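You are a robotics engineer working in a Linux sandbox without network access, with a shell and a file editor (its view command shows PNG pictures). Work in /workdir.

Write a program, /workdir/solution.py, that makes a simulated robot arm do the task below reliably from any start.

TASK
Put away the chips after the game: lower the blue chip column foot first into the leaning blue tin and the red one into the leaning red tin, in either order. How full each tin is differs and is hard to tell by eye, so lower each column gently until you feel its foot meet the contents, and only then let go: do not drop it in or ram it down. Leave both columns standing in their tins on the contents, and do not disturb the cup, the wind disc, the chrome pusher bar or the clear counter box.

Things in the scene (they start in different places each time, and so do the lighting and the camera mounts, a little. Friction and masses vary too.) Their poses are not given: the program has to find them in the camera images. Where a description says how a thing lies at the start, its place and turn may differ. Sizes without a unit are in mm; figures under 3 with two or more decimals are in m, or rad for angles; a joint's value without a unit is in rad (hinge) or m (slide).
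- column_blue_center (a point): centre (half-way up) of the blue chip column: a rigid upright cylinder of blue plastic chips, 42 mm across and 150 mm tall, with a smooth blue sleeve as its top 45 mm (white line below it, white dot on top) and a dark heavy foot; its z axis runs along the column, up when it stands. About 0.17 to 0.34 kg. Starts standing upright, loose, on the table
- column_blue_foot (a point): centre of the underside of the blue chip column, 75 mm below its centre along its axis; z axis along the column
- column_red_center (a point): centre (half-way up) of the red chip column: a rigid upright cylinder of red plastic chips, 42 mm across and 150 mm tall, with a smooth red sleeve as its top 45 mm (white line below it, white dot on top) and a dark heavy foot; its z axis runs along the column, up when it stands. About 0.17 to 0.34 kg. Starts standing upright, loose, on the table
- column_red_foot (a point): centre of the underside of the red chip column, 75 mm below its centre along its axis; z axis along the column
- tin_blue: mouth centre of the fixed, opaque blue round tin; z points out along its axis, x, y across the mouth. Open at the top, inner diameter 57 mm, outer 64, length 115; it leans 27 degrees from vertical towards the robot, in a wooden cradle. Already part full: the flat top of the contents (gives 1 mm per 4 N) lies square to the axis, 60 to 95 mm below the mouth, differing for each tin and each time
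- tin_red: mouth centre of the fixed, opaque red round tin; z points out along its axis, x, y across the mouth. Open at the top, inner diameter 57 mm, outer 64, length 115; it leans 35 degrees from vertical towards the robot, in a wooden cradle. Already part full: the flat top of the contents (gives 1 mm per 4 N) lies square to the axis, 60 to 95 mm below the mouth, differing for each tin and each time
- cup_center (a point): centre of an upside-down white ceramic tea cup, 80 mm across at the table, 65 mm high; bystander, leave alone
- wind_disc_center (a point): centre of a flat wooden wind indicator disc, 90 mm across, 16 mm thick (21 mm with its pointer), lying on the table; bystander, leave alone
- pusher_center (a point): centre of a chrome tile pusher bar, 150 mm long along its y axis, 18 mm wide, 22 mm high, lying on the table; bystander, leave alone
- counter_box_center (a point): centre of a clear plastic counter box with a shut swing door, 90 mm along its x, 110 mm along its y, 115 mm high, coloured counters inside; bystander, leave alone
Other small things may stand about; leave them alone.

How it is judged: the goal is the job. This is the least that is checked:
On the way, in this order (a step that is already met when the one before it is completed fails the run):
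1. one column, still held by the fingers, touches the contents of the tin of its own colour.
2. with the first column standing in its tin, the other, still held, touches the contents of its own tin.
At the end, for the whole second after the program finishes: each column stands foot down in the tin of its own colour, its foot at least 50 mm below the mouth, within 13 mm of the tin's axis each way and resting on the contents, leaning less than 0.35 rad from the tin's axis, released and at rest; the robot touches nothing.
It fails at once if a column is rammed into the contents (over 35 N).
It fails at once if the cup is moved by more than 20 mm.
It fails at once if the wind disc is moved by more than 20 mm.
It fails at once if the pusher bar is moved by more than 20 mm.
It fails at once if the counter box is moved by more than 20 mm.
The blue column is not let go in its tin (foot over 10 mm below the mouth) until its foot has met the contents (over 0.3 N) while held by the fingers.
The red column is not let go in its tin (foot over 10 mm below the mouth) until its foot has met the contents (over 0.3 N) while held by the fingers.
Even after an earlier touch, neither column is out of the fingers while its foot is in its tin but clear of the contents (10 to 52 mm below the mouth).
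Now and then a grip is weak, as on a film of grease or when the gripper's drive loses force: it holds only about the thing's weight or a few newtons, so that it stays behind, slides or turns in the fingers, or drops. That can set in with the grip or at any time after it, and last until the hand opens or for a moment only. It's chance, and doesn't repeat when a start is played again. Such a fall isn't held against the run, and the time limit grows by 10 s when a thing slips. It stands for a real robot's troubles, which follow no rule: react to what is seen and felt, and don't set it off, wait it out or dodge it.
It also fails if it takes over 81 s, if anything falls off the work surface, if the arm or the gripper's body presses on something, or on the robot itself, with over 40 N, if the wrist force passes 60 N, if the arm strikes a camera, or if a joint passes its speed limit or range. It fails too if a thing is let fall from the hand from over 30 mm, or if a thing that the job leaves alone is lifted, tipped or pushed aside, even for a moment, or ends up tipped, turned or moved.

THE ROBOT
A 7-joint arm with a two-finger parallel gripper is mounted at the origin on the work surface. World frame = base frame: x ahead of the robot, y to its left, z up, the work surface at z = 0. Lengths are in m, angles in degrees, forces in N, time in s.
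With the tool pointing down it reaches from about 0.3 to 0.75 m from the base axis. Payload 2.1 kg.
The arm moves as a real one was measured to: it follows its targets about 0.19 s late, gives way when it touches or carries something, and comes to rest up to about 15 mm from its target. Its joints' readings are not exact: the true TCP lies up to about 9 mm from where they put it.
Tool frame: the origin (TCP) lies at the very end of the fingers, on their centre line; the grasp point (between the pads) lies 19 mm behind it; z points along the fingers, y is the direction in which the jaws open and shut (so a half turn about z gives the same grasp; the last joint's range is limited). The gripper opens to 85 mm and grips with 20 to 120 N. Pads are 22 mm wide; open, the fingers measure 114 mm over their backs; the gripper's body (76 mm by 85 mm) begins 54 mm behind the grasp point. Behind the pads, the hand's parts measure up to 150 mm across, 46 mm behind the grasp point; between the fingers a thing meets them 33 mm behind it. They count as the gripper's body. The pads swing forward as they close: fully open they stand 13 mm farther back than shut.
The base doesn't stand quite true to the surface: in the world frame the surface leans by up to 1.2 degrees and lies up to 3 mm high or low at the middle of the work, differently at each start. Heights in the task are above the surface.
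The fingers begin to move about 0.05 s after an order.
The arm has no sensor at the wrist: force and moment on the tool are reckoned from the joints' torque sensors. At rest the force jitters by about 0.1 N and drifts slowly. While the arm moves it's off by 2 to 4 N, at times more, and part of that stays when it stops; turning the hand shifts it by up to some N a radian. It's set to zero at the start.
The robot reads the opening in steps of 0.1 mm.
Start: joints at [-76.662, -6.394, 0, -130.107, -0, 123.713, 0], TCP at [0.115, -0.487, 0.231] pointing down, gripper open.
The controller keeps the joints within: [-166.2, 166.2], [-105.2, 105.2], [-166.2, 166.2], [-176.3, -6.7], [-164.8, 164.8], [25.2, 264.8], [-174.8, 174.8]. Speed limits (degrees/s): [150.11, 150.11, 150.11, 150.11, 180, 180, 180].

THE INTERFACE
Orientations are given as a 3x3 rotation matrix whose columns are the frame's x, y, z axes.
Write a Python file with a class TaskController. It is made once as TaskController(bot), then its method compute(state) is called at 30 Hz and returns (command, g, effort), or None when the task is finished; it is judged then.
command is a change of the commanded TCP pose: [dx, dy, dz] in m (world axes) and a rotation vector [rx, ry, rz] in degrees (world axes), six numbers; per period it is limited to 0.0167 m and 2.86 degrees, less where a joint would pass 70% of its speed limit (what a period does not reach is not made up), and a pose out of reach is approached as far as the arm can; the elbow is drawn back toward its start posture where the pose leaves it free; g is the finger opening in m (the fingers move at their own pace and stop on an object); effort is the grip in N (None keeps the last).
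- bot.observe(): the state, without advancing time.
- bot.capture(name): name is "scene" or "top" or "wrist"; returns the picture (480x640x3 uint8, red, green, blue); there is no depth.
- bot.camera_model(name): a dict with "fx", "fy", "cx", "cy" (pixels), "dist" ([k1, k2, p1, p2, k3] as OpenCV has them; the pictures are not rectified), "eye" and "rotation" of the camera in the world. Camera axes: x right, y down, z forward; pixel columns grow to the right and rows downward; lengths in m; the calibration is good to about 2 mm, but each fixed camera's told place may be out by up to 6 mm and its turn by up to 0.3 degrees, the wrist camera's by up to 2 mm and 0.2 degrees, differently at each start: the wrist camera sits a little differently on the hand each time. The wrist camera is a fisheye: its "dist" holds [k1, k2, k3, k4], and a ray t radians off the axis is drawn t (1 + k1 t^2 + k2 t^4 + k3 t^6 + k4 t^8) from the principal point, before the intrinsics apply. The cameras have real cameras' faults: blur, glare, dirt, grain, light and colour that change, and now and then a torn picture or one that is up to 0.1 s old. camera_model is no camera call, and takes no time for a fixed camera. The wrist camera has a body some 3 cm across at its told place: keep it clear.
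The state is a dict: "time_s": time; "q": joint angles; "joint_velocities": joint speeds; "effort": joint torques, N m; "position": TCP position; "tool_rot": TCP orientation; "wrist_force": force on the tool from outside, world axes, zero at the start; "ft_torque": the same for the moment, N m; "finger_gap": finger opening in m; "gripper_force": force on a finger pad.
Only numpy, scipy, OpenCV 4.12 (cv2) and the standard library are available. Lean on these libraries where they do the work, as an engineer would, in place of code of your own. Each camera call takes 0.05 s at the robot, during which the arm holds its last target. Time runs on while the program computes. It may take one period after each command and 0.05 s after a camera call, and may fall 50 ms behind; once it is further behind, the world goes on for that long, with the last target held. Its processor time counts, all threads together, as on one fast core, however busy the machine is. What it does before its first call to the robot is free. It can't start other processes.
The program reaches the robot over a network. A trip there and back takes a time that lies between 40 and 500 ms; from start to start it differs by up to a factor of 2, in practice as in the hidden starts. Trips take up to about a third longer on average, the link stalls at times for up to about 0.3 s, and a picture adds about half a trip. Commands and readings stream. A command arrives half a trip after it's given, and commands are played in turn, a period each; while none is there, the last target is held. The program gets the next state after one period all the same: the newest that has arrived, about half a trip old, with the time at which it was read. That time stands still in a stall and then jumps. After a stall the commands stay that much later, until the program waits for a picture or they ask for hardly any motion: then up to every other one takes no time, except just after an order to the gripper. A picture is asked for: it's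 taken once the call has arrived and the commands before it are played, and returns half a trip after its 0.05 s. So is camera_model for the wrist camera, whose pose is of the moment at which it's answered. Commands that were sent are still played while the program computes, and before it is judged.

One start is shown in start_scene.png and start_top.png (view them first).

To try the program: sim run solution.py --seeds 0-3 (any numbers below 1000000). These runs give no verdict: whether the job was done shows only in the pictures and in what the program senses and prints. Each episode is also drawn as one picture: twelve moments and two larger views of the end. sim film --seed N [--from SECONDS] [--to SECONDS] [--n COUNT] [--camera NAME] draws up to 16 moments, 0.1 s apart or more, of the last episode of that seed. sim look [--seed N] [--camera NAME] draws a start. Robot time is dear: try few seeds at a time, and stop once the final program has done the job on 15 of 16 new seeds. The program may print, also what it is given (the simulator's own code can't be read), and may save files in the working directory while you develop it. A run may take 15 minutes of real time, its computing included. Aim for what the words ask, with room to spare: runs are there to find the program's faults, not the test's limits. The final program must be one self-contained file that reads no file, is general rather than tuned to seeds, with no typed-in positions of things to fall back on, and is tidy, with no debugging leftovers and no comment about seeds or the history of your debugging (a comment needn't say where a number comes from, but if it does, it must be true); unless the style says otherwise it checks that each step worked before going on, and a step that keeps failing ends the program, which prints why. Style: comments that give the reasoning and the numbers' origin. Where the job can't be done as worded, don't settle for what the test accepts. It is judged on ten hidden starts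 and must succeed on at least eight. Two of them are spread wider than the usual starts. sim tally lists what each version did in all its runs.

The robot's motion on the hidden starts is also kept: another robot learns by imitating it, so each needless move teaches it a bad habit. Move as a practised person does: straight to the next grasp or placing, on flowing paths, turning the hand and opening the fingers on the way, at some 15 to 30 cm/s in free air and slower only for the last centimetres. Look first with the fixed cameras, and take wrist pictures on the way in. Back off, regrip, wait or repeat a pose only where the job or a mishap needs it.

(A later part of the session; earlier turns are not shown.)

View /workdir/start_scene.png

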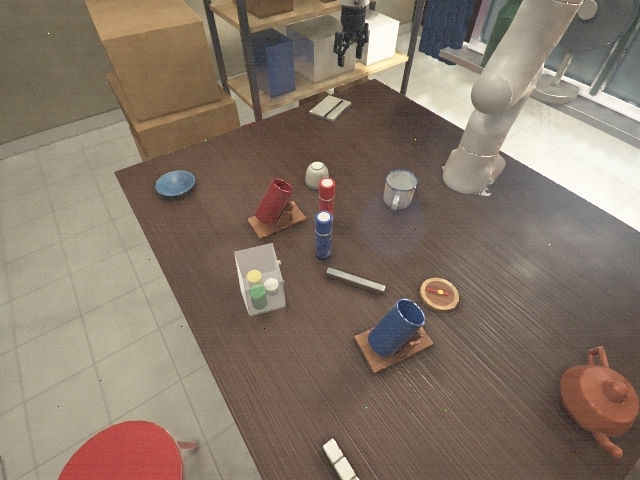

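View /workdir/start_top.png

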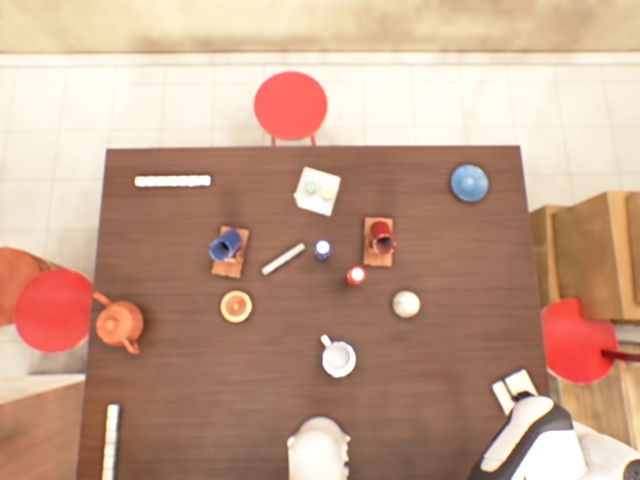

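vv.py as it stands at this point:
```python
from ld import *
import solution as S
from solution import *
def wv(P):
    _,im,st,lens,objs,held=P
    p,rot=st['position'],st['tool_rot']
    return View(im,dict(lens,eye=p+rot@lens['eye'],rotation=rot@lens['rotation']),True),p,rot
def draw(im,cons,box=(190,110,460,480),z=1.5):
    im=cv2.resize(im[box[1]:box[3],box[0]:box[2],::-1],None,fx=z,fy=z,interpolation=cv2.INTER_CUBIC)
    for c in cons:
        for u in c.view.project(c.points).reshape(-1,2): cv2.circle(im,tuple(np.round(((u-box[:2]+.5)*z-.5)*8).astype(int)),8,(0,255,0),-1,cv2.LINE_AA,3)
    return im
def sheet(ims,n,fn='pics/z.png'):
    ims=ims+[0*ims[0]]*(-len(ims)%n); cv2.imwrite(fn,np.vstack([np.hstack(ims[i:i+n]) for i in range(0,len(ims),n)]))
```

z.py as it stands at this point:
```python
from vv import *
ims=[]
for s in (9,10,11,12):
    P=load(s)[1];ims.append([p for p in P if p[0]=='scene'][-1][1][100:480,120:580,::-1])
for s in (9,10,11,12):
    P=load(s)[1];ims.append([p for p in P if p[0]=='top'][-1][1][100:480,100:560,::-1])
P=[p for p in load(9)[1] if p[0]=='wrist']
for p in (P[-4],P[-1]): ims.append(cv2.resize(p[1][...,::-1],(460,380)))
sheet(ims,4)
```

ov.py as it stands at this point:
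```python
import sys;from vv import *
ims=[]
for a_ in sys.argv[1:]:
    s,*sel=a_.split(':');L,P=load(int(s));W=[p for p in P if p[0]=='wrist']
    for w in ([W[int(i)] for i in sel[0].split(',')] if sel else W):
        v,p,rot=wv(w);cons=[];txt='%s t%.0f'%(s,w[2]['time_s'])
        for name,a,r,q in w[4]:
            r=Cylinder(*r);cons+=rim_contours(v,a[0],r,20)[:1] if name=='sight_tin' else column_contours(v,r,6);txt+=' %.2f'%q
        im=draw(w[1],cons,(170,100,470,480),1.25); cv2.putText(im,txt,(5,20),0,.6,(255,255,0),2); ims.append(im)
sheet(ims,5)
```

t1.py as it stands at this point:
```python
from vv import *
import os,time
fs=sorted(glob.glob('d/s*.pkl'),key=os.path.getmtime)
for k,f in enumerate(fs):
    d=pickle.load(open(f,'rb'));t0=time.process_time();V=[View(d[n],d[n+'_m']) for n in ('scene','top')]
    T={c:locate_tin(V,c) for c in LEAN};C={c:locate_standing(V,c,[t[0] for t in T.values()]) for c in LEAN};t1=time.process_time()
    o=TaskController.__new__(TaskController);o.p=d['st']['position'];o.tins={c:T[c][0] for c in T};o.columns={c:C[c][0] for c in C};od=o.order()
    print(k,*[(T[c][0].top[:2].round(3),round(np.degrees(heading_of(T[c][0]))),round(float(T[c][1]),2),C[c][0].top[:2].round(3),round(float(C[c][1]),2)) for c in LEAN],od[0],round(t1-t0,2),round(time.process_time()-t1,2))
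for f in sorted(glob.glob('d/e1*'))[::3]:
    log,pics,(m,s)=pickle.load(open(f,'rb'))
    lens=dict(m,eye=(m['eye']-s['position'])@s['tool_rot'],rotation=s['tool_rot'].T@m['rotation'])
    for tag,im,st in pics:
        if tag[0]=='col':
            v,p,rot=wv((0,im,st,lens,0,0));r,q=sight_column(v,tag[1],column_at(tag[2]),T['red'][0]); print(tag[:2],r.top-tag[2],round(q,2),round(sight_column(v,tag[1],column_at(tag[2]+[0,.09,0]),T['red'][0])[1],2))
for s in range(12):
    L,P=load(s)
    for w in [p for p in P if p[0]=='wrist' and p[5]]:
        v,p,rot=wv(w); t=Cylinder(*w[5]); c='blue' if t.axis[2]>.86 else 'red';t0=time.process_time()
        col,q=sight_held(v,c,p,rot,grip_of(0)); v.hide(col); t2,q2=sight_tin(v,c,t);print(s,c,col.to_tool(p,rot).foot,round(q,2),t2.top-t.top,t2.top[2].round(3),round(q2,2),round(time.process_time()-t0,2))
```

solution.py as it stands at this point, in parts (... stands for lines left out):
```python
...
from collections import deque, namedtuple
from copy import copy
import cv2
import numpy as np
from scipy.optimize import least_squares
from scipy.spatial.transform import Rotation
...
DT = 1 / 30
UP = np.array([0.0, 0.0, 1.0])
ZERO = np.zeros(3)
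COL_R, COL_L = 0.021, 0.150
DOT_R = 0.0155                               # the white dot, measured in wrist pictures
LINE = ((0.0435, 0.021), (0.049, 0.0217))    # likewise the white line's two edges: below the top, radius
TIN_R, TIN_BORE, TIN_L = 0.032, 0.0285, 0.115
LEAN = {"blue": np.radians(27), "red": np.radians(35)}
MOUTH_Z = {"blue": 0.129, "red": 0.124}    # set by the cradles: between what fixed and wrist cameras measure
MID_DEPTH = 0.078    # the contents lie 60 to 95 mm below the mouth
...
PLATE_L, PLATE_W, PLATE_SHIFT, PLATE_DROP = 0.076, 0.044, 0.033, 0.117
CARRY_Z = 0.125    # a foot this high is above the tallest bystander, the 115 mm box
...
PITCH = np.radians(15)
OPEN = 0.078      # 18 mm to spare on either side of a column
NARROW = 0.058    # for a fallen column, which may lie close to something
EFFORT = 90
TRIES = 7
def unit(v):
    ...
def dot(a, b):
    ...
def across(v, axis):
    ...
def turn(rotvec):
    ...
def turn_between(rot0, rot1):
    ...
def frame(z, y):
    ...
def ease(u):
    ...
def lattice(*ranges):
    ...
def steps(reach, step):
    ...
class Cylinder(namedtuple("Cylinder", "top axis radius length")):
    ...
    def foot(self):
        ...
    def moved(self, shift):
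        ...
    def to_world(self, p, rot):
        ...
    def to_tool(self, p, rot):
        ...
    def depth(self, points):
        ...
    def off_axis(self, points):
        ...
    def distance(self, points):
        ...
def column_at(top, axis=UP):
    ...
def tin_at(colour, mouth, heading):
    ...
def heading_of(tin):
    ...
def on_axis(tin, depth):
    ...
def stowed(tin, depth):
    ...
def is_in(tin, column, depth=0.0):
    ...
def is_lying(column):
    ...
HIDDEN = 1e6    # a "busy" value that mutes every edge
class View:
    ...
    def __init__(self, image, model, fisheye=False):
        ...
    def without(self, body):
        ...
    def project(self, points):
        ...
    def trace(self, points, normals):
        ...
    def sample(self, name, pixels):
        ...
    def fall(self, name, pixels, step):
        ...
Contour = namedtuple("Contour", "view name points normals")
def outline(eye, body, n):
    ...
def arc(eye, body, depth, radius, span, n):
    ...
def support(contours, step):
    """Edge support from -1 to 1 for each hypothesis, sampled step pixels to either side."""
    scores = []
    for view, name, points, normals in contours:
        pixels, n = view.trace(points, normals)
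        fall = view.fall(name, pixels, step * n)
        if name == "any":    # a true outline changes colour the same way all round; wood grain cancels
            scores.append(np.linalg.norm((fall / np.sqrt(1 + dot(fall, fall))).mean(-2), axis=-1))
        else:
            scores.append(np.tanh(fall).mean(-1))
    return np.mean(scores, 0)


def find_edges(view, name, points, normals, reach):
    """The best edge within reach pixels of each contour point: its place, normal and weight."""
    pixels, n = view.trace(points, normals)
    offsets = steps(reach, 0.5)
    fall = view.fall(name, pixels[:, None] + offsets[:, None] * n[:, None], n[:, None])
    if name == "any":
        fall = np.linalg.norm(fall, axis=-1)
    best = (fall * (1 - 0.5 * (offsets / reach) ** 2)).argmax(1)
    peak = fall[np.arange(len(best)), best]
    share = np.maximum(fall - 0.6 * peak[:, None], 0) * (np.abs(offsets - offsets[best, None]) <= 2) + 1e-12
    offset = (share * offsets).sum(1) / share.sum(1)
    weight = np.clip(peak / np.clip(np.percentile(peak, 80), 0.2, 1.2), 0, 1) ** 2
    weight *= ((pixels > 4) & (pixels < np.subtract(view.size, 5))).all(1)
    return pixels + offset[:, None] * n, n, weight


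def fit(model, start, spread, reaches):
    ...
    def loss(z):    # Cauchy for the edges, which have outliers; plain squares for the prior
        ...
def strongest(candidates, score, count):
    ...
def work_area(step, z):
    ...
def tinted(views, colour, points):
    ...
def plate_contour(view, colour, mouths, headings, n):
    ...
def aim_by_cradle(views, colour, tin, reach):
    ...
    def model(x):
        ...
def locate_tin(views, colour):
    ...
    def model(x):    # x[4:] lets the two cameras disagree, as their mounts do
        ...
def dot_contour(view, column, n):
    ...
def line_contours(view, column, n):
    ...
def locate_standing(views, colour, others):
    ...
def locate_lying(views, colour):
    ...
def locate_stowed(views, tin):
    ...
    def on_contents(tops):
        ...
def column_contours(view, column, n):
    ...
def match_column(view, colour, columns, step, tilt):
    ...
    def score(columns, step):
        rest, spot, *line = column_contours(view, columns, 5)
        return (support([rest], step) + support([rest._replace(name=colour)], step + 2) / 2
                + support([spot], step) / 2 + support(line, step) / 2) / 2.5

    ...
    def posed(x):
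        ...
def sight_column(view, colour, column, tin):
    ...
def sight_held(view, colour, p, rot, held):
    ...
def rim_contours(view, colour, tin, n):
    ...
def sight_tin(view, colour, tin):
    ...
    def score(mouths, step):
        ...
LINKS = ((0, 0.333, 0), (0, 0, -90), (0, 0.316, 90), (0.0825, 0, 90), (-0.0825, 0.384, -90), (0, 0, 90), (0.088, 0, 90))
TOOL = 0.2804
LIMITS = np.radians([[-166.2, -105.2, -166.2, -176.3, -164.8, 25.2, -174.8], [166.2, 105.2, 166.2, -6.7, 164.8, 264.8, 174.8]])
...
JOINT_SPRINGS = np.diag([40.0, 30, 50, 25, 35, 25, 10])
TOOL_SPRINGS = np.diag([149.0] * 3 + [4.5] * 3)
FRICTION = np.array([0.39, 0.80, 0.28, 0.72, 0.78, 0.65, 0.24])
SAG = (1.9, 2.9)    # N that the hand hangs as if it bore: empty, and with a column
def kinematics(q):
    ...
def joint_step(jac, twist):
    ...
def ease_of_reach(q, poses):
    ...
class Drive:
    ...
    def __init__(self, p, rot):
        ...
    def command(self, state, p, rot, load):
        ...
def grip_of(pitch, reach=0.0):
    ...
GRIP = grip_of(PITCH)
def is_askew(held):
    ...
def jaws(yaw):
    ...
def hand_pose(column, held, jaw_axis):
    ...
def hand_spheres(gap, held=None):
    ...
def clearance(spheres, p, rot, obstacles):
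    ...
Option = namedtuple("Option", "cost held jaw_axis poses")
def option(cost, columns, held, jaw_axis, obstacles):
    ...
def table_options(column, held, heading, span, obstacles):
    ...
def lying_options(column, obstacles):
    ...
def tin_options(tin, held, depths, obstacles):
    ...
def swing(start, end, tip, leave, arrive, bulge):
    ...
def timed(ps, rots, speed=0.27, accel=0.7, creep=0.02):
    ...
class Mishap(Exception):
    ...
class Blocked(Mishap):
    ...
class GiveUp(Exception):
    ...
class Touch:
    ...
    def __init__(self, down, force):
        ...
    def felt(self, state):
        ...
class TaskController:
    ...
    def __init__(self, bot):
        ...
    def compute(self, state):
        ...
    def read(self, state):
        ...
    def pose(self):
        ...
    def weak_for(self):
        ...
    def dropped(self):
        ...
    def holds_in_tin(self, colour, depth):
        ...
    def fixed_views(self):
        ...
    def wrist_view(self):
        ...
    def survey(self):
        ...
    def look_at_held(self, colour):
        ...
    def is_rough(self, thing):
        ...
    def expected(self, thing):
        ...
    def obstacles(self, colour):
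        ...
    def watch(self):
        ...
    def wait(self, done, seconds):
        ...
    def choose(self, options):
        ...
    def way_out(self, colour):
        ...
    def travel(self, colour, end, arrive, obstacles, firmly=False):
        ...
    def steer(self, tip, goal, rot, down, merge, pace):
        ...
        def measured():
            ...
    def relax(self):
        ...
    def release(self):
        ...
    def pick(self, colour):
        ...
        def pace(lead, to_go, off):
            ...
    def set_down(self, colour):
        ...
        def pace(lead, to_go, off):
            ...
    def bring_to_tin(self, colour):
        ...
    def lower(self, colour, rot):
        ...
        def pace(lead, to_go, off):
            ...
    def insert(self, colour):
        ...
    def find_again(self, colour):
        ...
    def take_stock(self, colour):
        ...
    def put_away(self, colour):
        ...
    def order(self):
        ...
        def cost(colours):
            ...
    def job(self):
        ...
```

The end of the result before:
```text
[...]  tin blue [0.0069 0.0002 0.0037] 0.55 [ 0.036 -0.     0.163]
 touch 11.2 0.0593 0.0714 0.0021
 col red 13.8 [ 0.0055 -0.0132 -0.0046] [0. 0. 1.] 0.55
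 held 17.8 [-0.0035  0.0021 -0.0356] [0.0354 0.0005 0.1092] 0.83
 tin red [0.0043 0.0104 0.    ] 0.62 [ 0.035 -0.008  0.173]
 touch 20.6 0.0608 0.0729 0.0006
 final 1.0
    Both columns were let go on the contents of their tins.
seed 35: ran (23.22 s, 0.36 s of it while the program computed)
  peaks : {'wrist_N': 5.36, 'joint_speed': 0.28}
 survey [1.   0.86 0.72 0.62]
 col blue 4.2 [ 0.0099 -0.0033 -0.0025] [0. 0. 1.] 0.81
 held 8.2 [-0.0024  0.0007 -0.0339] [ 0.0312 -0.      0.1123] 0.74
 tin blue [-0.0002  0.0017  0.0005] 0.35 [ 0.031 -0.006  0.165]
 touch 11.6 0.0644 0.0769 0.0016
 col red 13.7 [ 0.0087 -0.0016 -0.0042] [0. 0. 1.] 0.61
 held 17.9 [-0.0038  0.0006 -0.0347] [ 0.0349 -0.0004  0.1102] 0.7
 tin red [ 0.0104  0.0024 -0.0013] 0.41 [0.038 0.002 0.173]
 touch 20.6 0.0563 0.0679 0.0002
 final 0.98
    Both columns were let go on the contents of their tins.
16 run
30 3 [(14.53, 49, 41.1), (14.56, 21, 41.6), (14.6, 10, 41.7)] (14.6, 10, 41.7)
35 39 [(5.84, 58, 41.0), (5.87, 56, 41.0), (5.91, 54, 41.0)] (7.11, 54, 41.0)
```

```bash
cd /workdir; sed -i 's/(170,100,470,480),1.25/(215,160,425,400),1.8/' ov.py; python3 ov.py 23:1 25:1 26:3 27:1 28:3 29:1 31:3 32:1 35:1,3 24:0,1; cp pics/z.png pics/z2.png; cat > z.py <<'E'
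from vv import *
P=load(24)[1];V=[View(p[1],p[3]) for p in P[:2]];T=[locate_tin(V,c)[0] for c in LEAN];c=locate_standing(V,'red',T);print(c)
sheet([draw(P[i][1],column_contours(V[i],c[0],4),(100,80,500,420),1.6) for i in (0,1)]+[draw(P[2][1],[],(0,0,640,480),1)[:480]][:0]+[cv2.resize(P[2][1][...,::-1],(640,544))],3)
E
python3 z.py
```

View /workdir/pics/z2.png

View /workdir/pics/z.png

```text
DBG cradle blue [2.3 0.2] 0.71
DBG cradle red [-10.8 -11.7] 0.71
(Cylinder(top=array([ 0.5303, -0.2051,  0.15  ]), axis=array([0., 0., 1.]), radius=0.021, length=0.15), np.float32(0.49044862))
```

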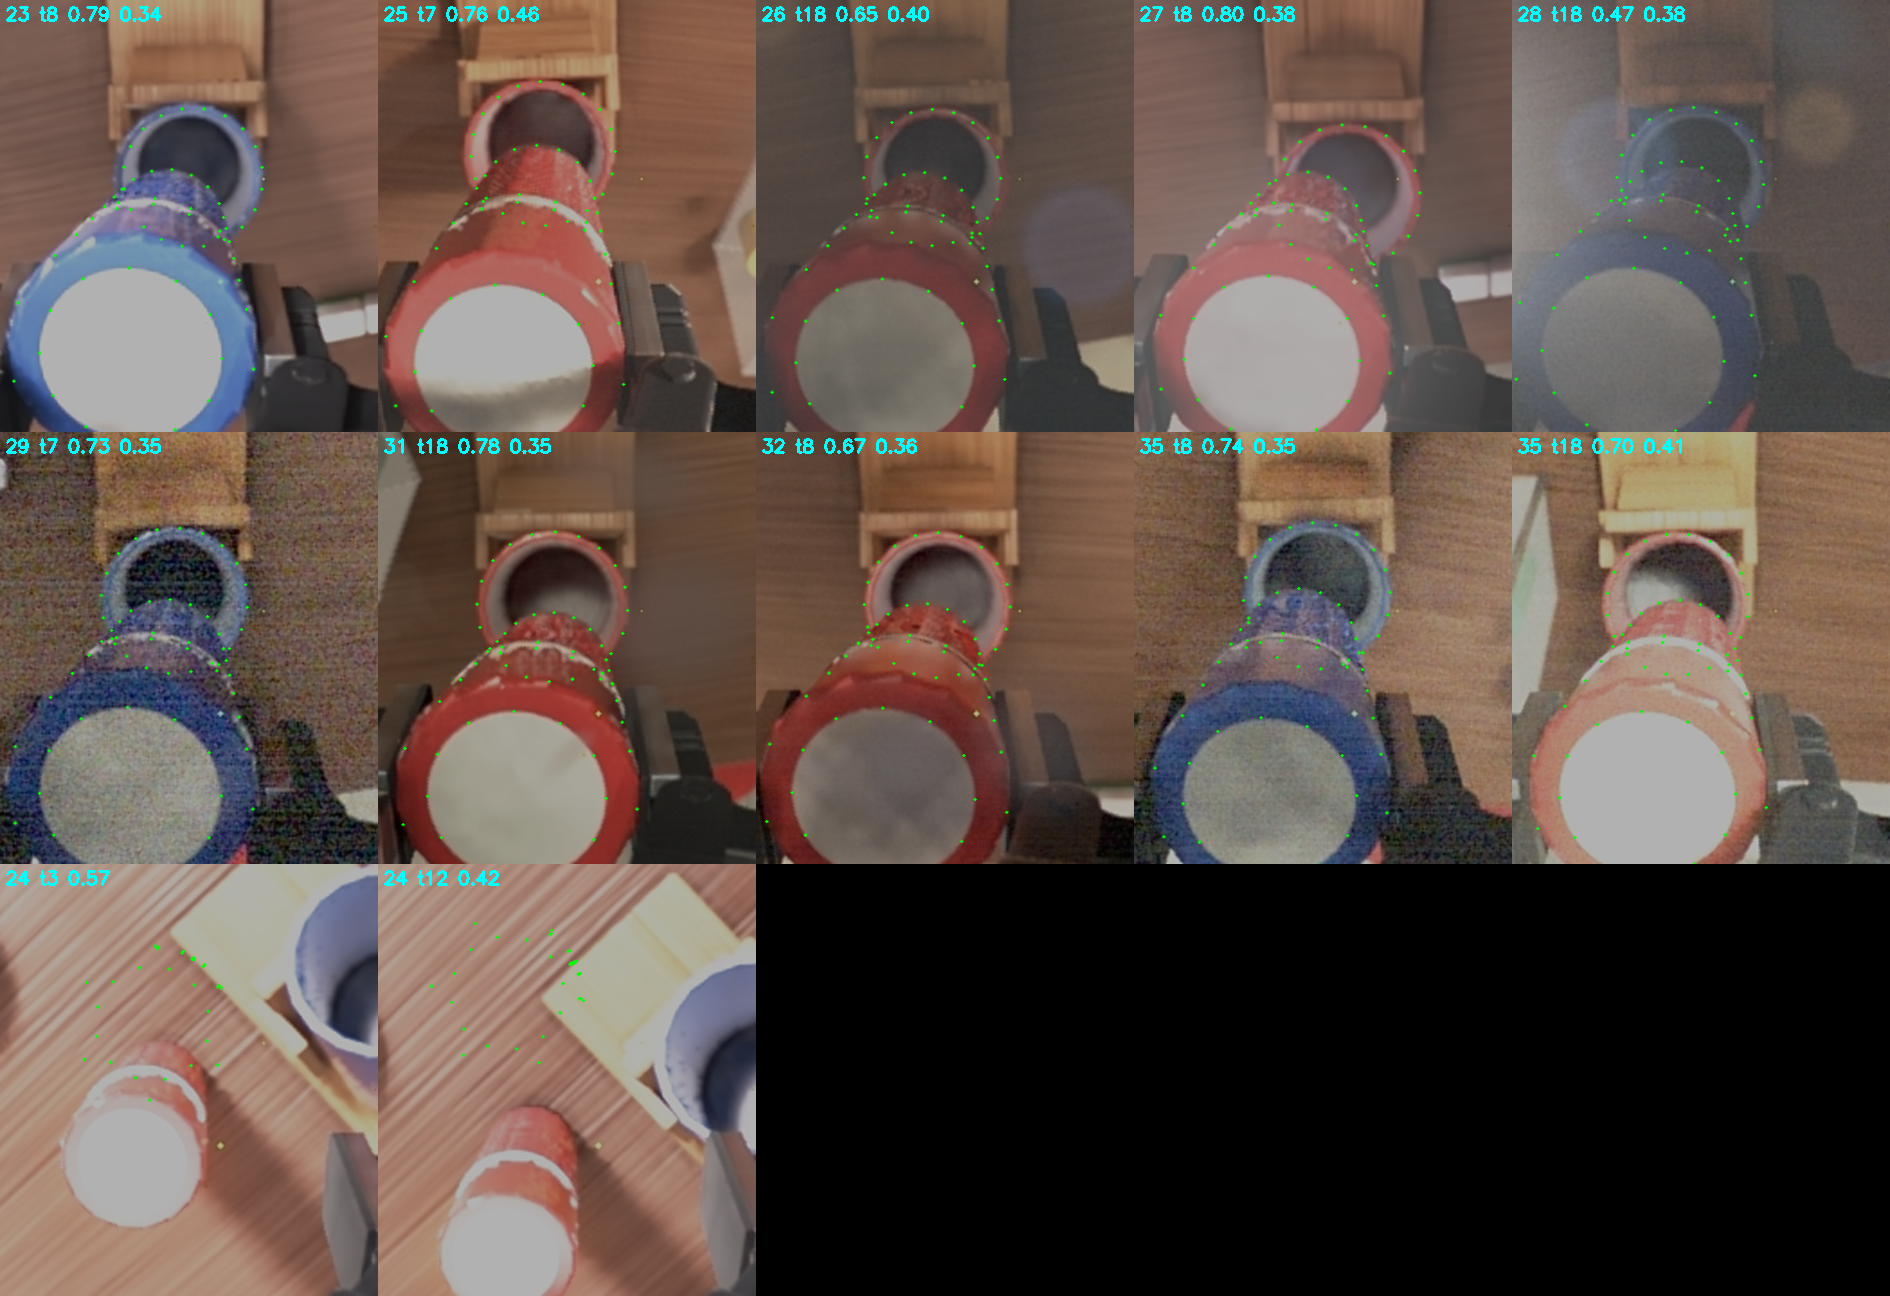

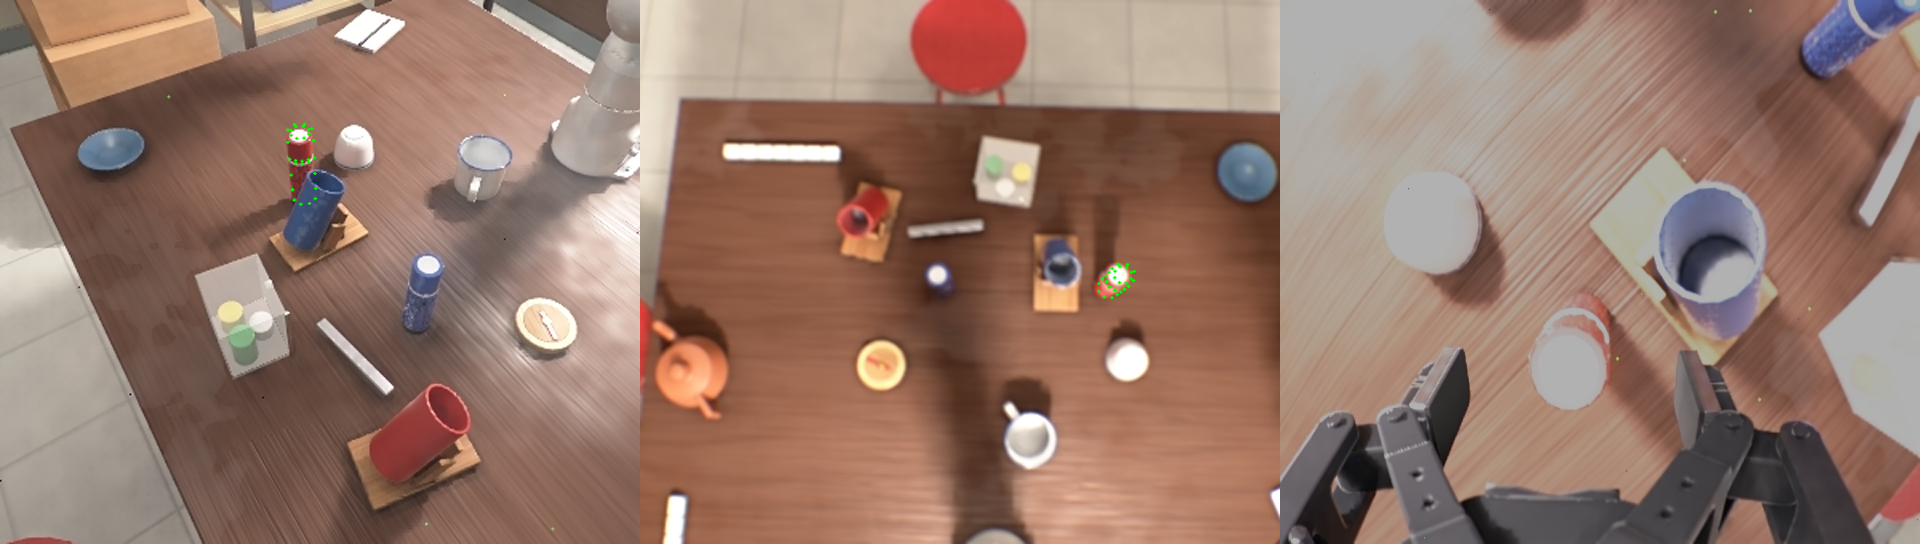

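```bash
cd /workdir; cat > ed.py <<'E'
exec(open('edl.py').read())
between("        fall = view.fall(name, pixels, step * n)\n        if name","\n\ndef find_edges",'''        fall = view.fall(name, pixels, step * n)
        # Points count by the length they stand for; seen end on, a cylinder's sides shrink to nothing.
        gaps = np.linalg.norm(pixels - np.roll(pixels, 1, -2), axis=-1)
        length = np.minimum(gaps, np.roll(gaps, -1, -1)) + 1e-6
        length /= length.sum(-1, keepdims=True)
        if name == "any":    # a true outline changes colour the same way all round; wood grain cancels
            scores.append(np.linalg.norm((length[..., None] * fall / np.sqrt(1 + dot(fall, fall))).sum(-2), axis=-1))
        else:
            scores.append((length * np.tanh(fall)).sum(-1))
    return np.mean(scores, 0)
''')
rep('''        return (support([rest], step) + support([rest._replace(name=colour)], step + 2) / 2
                + support([spot], step) / 2 + support(line, step) / 2) / 2.5''','''        lid = spot._replace(points=spot.points + (COL_R - DOT_R) * spot.normals)    # glare whitens the whole top
        white = np.maximum(support([spot], step), 0.8 * support([lid], step))
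        return (support([rest], step) + (support([rest._replace(name=colour)], step + 2) + white + support(line, step)) / 2) / 2.5''')
save()
E
python3 ed.py; cat > t3.py <<'E'
from vv import *
import solution as S,sys
S.print=lambda *a:0
R={'sight_column':[],'sight_held':[],'sight_tin':[]}
for s in [2,4,5,6,7]+list(range(20,36)):
    L,P=load(s)
    for w in P:
        for name,a,r,q in w[4]:
            if name not in sys.argv: 
                if name=='sight_held': col=Cylinder(*r)
                continue
            a=[Cylinder(*x) if isinstance(x,tuple) else x for x in a];v,p,rot=wv(w);r=Cylinder(*r)
            if name=='sight_column':
                if a[1].axis[2]<.99 or s==24 and w[2]['time_s']>5: continue
                n,q2=sight_column(v,*a);f=max(sight_column(v,a[0],n.moved(d),a[2])[1] for d in (rot[:,1]*.075,-rot[:,1]*.075))
                R[name].append((s,np.linalg.norm(n.top-r.top)*1e3,q,q2,f))
            if name=='sight_held':
                n,q2=sight_held(v,*a);col=n;R[name].append((s,np.linalg.norm(n.foot-r.foot)*1e3,q,q2,0))
            if name=='sight_tin':
                v=v.without(col);n,q2=sight_tin(v,*a);f=max(sight_tin(v,a[0],n.moved(d))[1] for d in (rot[:,1]*.04,-rot[:,1]*.04,-rot[:,0]*.04))
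                d=n.top-r.top;R[name].append((s,np.linalg.norm(across(d,n.axis))*1e3,q,q2,f,d@n.axis*1e3,(n.top[2]-MOUTH_Z[a[0]])*1e3))
for k,x in R.items():
    if x:
        x=np.array(x);print(k,len(x),'true',np.percentile(x[:,3],[0,10,50]),'false',np.percentile(x[:,4],[50,90,100]),'z',x[:,-1].mean(),x[:,-1].std());print(x[np.argsort(-x[:,1])[:4]].round(2));print(x[np.argsort(x[:,3]-x[:,4])[:3]].round(2))
E
python3 t3.py sight_column sight_held sight_tin;  python3 t1.py 2>/dev/null| grep -v DBG | sed 's/array//g' | head -36 | cut -c1-150
```

```text
sight_column 43 true [0.3482 0.6537 0.8104] false [0.2519 0.3065 0.3386] z 0.24913421866093632 0.049062343665596676
[[22.    0.16  0.78  0.83  0.33]
 [ 2.    0.14  0.89  0.91  0.13]
 [34.    0.13  0.82  0.83  0.29]
 [20.    0.12  0.88  0.9   0.2 ]]
[[24.    0.    0.57  0.35  0.3 ]
 [29.    0.    0.55  0.65  0.31]
 [34.    0.    0.55  0.68  0.34]]
sight_held 44 true [0.5948 0.7255 0.8347] false [0. 0. 0.] z 0.0 0.0
[[ 2.    0.32  0.76  0.82  0.  ]
 [27.    0.27  0.8   0.82  0.  ]
 [33.    0.25  0.76  0.82  0.  ]
 [ 6.    0.24  0.63  0.71  0.  ]]
[[28.    0.    0.47  0.59  0.  ]
 [26.    0.    0.65  0.68  0.  ]
 [32.    0.    0.67  0.69  0.  ]]
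sight_tin 40 true [0.3417 0.3658 0.5083] false [0.3583 0.3917 0.4417] z 1.0129003426306808 5.00844882804944
[[ 4.    0.35  0.45  0.47  0.42 -3.48 -1.05]
 [ 5.    0.22  0.49  0.52  0.38 -2.8  -6.45]
 [31.    0.15  0.35  0.37  0.36 -2.14  6.9 ]
 [ 7.    0.14  0.57  0.57  0.35  1.86  2.83]]
[[28.    0.    0.38  0.38  0.44  0.   -0.88]
 [32.    0.    0.36  0.36  0.38  0.    2.17]
 [29.    0.    0.35  0.35  0.36  0.    2.21]]
0 (([ 0.654, -0.274]), 14, 1.0, ([ 0.484, -0.16 ]), 0.85) (([0.637, 0.317]), -2, 0.89, ([0.553, 0.159]), 0.65) blue 0.17 0.02
1 (([0.705, 0.115]), -14, 0.92, ([0.444, 0.064]), 0.67) (([ 0.585, -0.243]), 7, 0.93, ([ 0.395, -0.136]), 0.51) red 0.17 0.02
2 (([ 0.541, -0.21 ]), 2, 1.0, ([0.54 , 0.055]), 0.95) (([0.642, 0.081]), -10, 0.94, ([ 0.439, -0.079]), 0.6) blue 0.16 0.02
3 (([ 0.598, -0.3  ]), -6, 1.0, ([0.448, 0.073]), 0.73) (([0.49 , 0.327]), -13, 0.96, ([ 0.566, -0.13 ]), 0.54) blue 0.15 0.02
4 (([0.663, 0.157]), -11, 0.99, ([ 0.521, -0.079]), 0.84) (([ 0.616, -0.106]), -13, 0.96, ([0.488, 0.068]), 0.62) blue 0.15 0.02
5 (([0.599, 0.256]), -12, 1.0, ([ 0.443, -0.078]), 0.87) (([ 0.536, -0.234]), -9, 0.97, ([0.384, 0.183]), 0.62) blue 0.16 0.02
6 (([ 0.547, -0.144]), -8, 0.99, ([0.479, 0.116]), 0.91) (([0.6  , 0.221]), 9, 0.88, ([ 0.426, -0.09 ]), 0.46) red 0.17 0.02
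7 (([0.624, 0.113]), -3, 0.97, ([ 0.563, -0.025]), 0.93) (([ 0.561, -0.121]), -5, 0.84, ([0.472, 0.013]), 0.47) blue 0.15 0.02
8 (([ 0.539, -0.098]), 7, 0.9, ([ 0.551, -0.193]), 0.63) (([0.687, 0.107]), 12, 0.79, ([ 0.489, -0.004]), 0.4) blue 0.15 0.02
9 (([0.589, 0.243]), 8, 1.0, ([ 0.57, -0.04]), 0.91) (([ 0.601, -0.264]), -4, 0.88, ([ 0.467, -0.035]), 0.48) red 0.15 0.02
10 (([0.449, 0.116]), -13, 0.98, ([ 0.572, -0.022]), 0.69) (([ 0.545, -0.114]), -11, 0.91, ([ 0.451, -0.004]), 0.52) red 0.16 0.02
11 (([ 0.6  , -0.116]), -10, 1.0, ([0.534, 0.153]), 0.85) (([0.501, 0.346]), -11, 0.99, ([ 0.479, -0.035]), 0.58) red 0.16 0.02
12 (([0.652, 0.163]), -10, 1.0, ([ 0.404, -0.121]), 0.74) (([ 0.548, -0.225]), 10, 0.99, ([0.465, 0.055]), 0.63) blue 0.15 0.02
13 (([ 0.488, -0.146]), -7, 0.97, ([0.542, 0.06 ]), 0.76) (([0.558, 0.24 ]), -14, 0.96, ([ 0.552, -0.056]), 0.67) red 0.15 0.02
14 (([ 0.524, -0.299]), 11, 1.0, ([0.478, 0.217]), 0.85) (([0.592, 0.078]), 7, 0.97, ([ 0.447, -0.082]), 0.53) red 0.16 0.02
15 (([0.627, 0.187]), -13, 0.99, ([ 0.601, -0.021]), 0.84) (([ 0.555, -0.164]), -4, 0.99, ([0.459, 0.171]), 0.61) blue 0.16 0.02
16 (([ 0.67 , -0.161]), -4, 0.98, ([0.507, 0.091]), 0.85) (([0.581, 0.212]), 10, 0.83, ([ 0.457, -0.105]), 0.5) red 0.15 0.02
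17 (([0.562, 0.052]), -4, 0.93, ([0.432, 0.075]), 0.64) (([ 0.526, -0.194]), 3, 0.91, ([ 0.487, -0.075]), 0.52) blue 0.15 0.02
18 (([ 0.661, -0.189]), -12, 1.0, ([ 0.535, -0.006]), 0.78) (([0.594, 0.19 ]), 2, 0.93, ([0.481, 0.172]), 0.51) red 0.16 0.02
19 (([ 0.637, -0.189]), -12, 0.99, ([ 0.471, -0.067]), 0.9) (([0.465, 0.234]), 1, 0.9, ([0.446, 0.118]), 0.57) blue 0.16 0.02
20 (([0.586, 0.304]), -12, 0.71, ([0.581, 0.174]), 0.56) (([ 0.637, -0.262]), -11, 0.51, ([ 0.453, -0.026]), 0.42) red 0.16 0.02
21 (([ 0.479, -0.299]), 1, 1.0, ([ 0.494, -0.037]), 0.92) (([0.586, 0.077]), 14, 0.96, ([ 0.424, -0.068]), 0.56) blue 0.16 0.02
22 (([ 0.583, -0.23 ]), 5, 0.99, ([ 0.595, -0.057]), 0.79) (([0.532, 0.212]), 10, 0.99, ([0.511, 0.033]), 0.66) blue 0.16 0.02
23 (([0.586, 0.327]), -11, 1.0, ([ 0.565, -0.085]), 0.91) (([ 0.66 , -0.253]), -8, 0.87, ([0.503, 0.115]), 0.69) blue 0.19 0.02
('col', 'blue') [ 0.0151 -0.0014  0.0014] 0.42 0.11
('col', 'blue') [ 0.0142 -0.0012  0.0023] 0.46 0.2
('col', 'blue') [ 0.0128 -0.0001  0.0033] 0.58 0.25
('col', 'red') [ 0.0151 -0.014  -0.0009] 0.5 0.29
('col', 'red') [ 0.0148 -0.0138 -0.0003] 0.5 0.25
('col', 'red') [ 0.0154 -0.0132 -0.0003] 0.53 0.04
('col', 'blue') [ 0.0064 -0.0106 -0.0041] 0.93 0.33
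('col', 'blue') [ 0.0062 -0.0106 -0.0041] 0.93 0.29
('col', 'blue') [ 0.0063 -0.01   -0.0038] 0.92 0.19
('col', 'red') [ 0.0125 -0.0029  0.0002] 0.77 0.26
('col', 'red') [ 0.0125 -0.0028  0.0002] 0.77 0.27
('col', 'red') [ 0.0125 -0.0022  0.    ] 0.81 0.25
```

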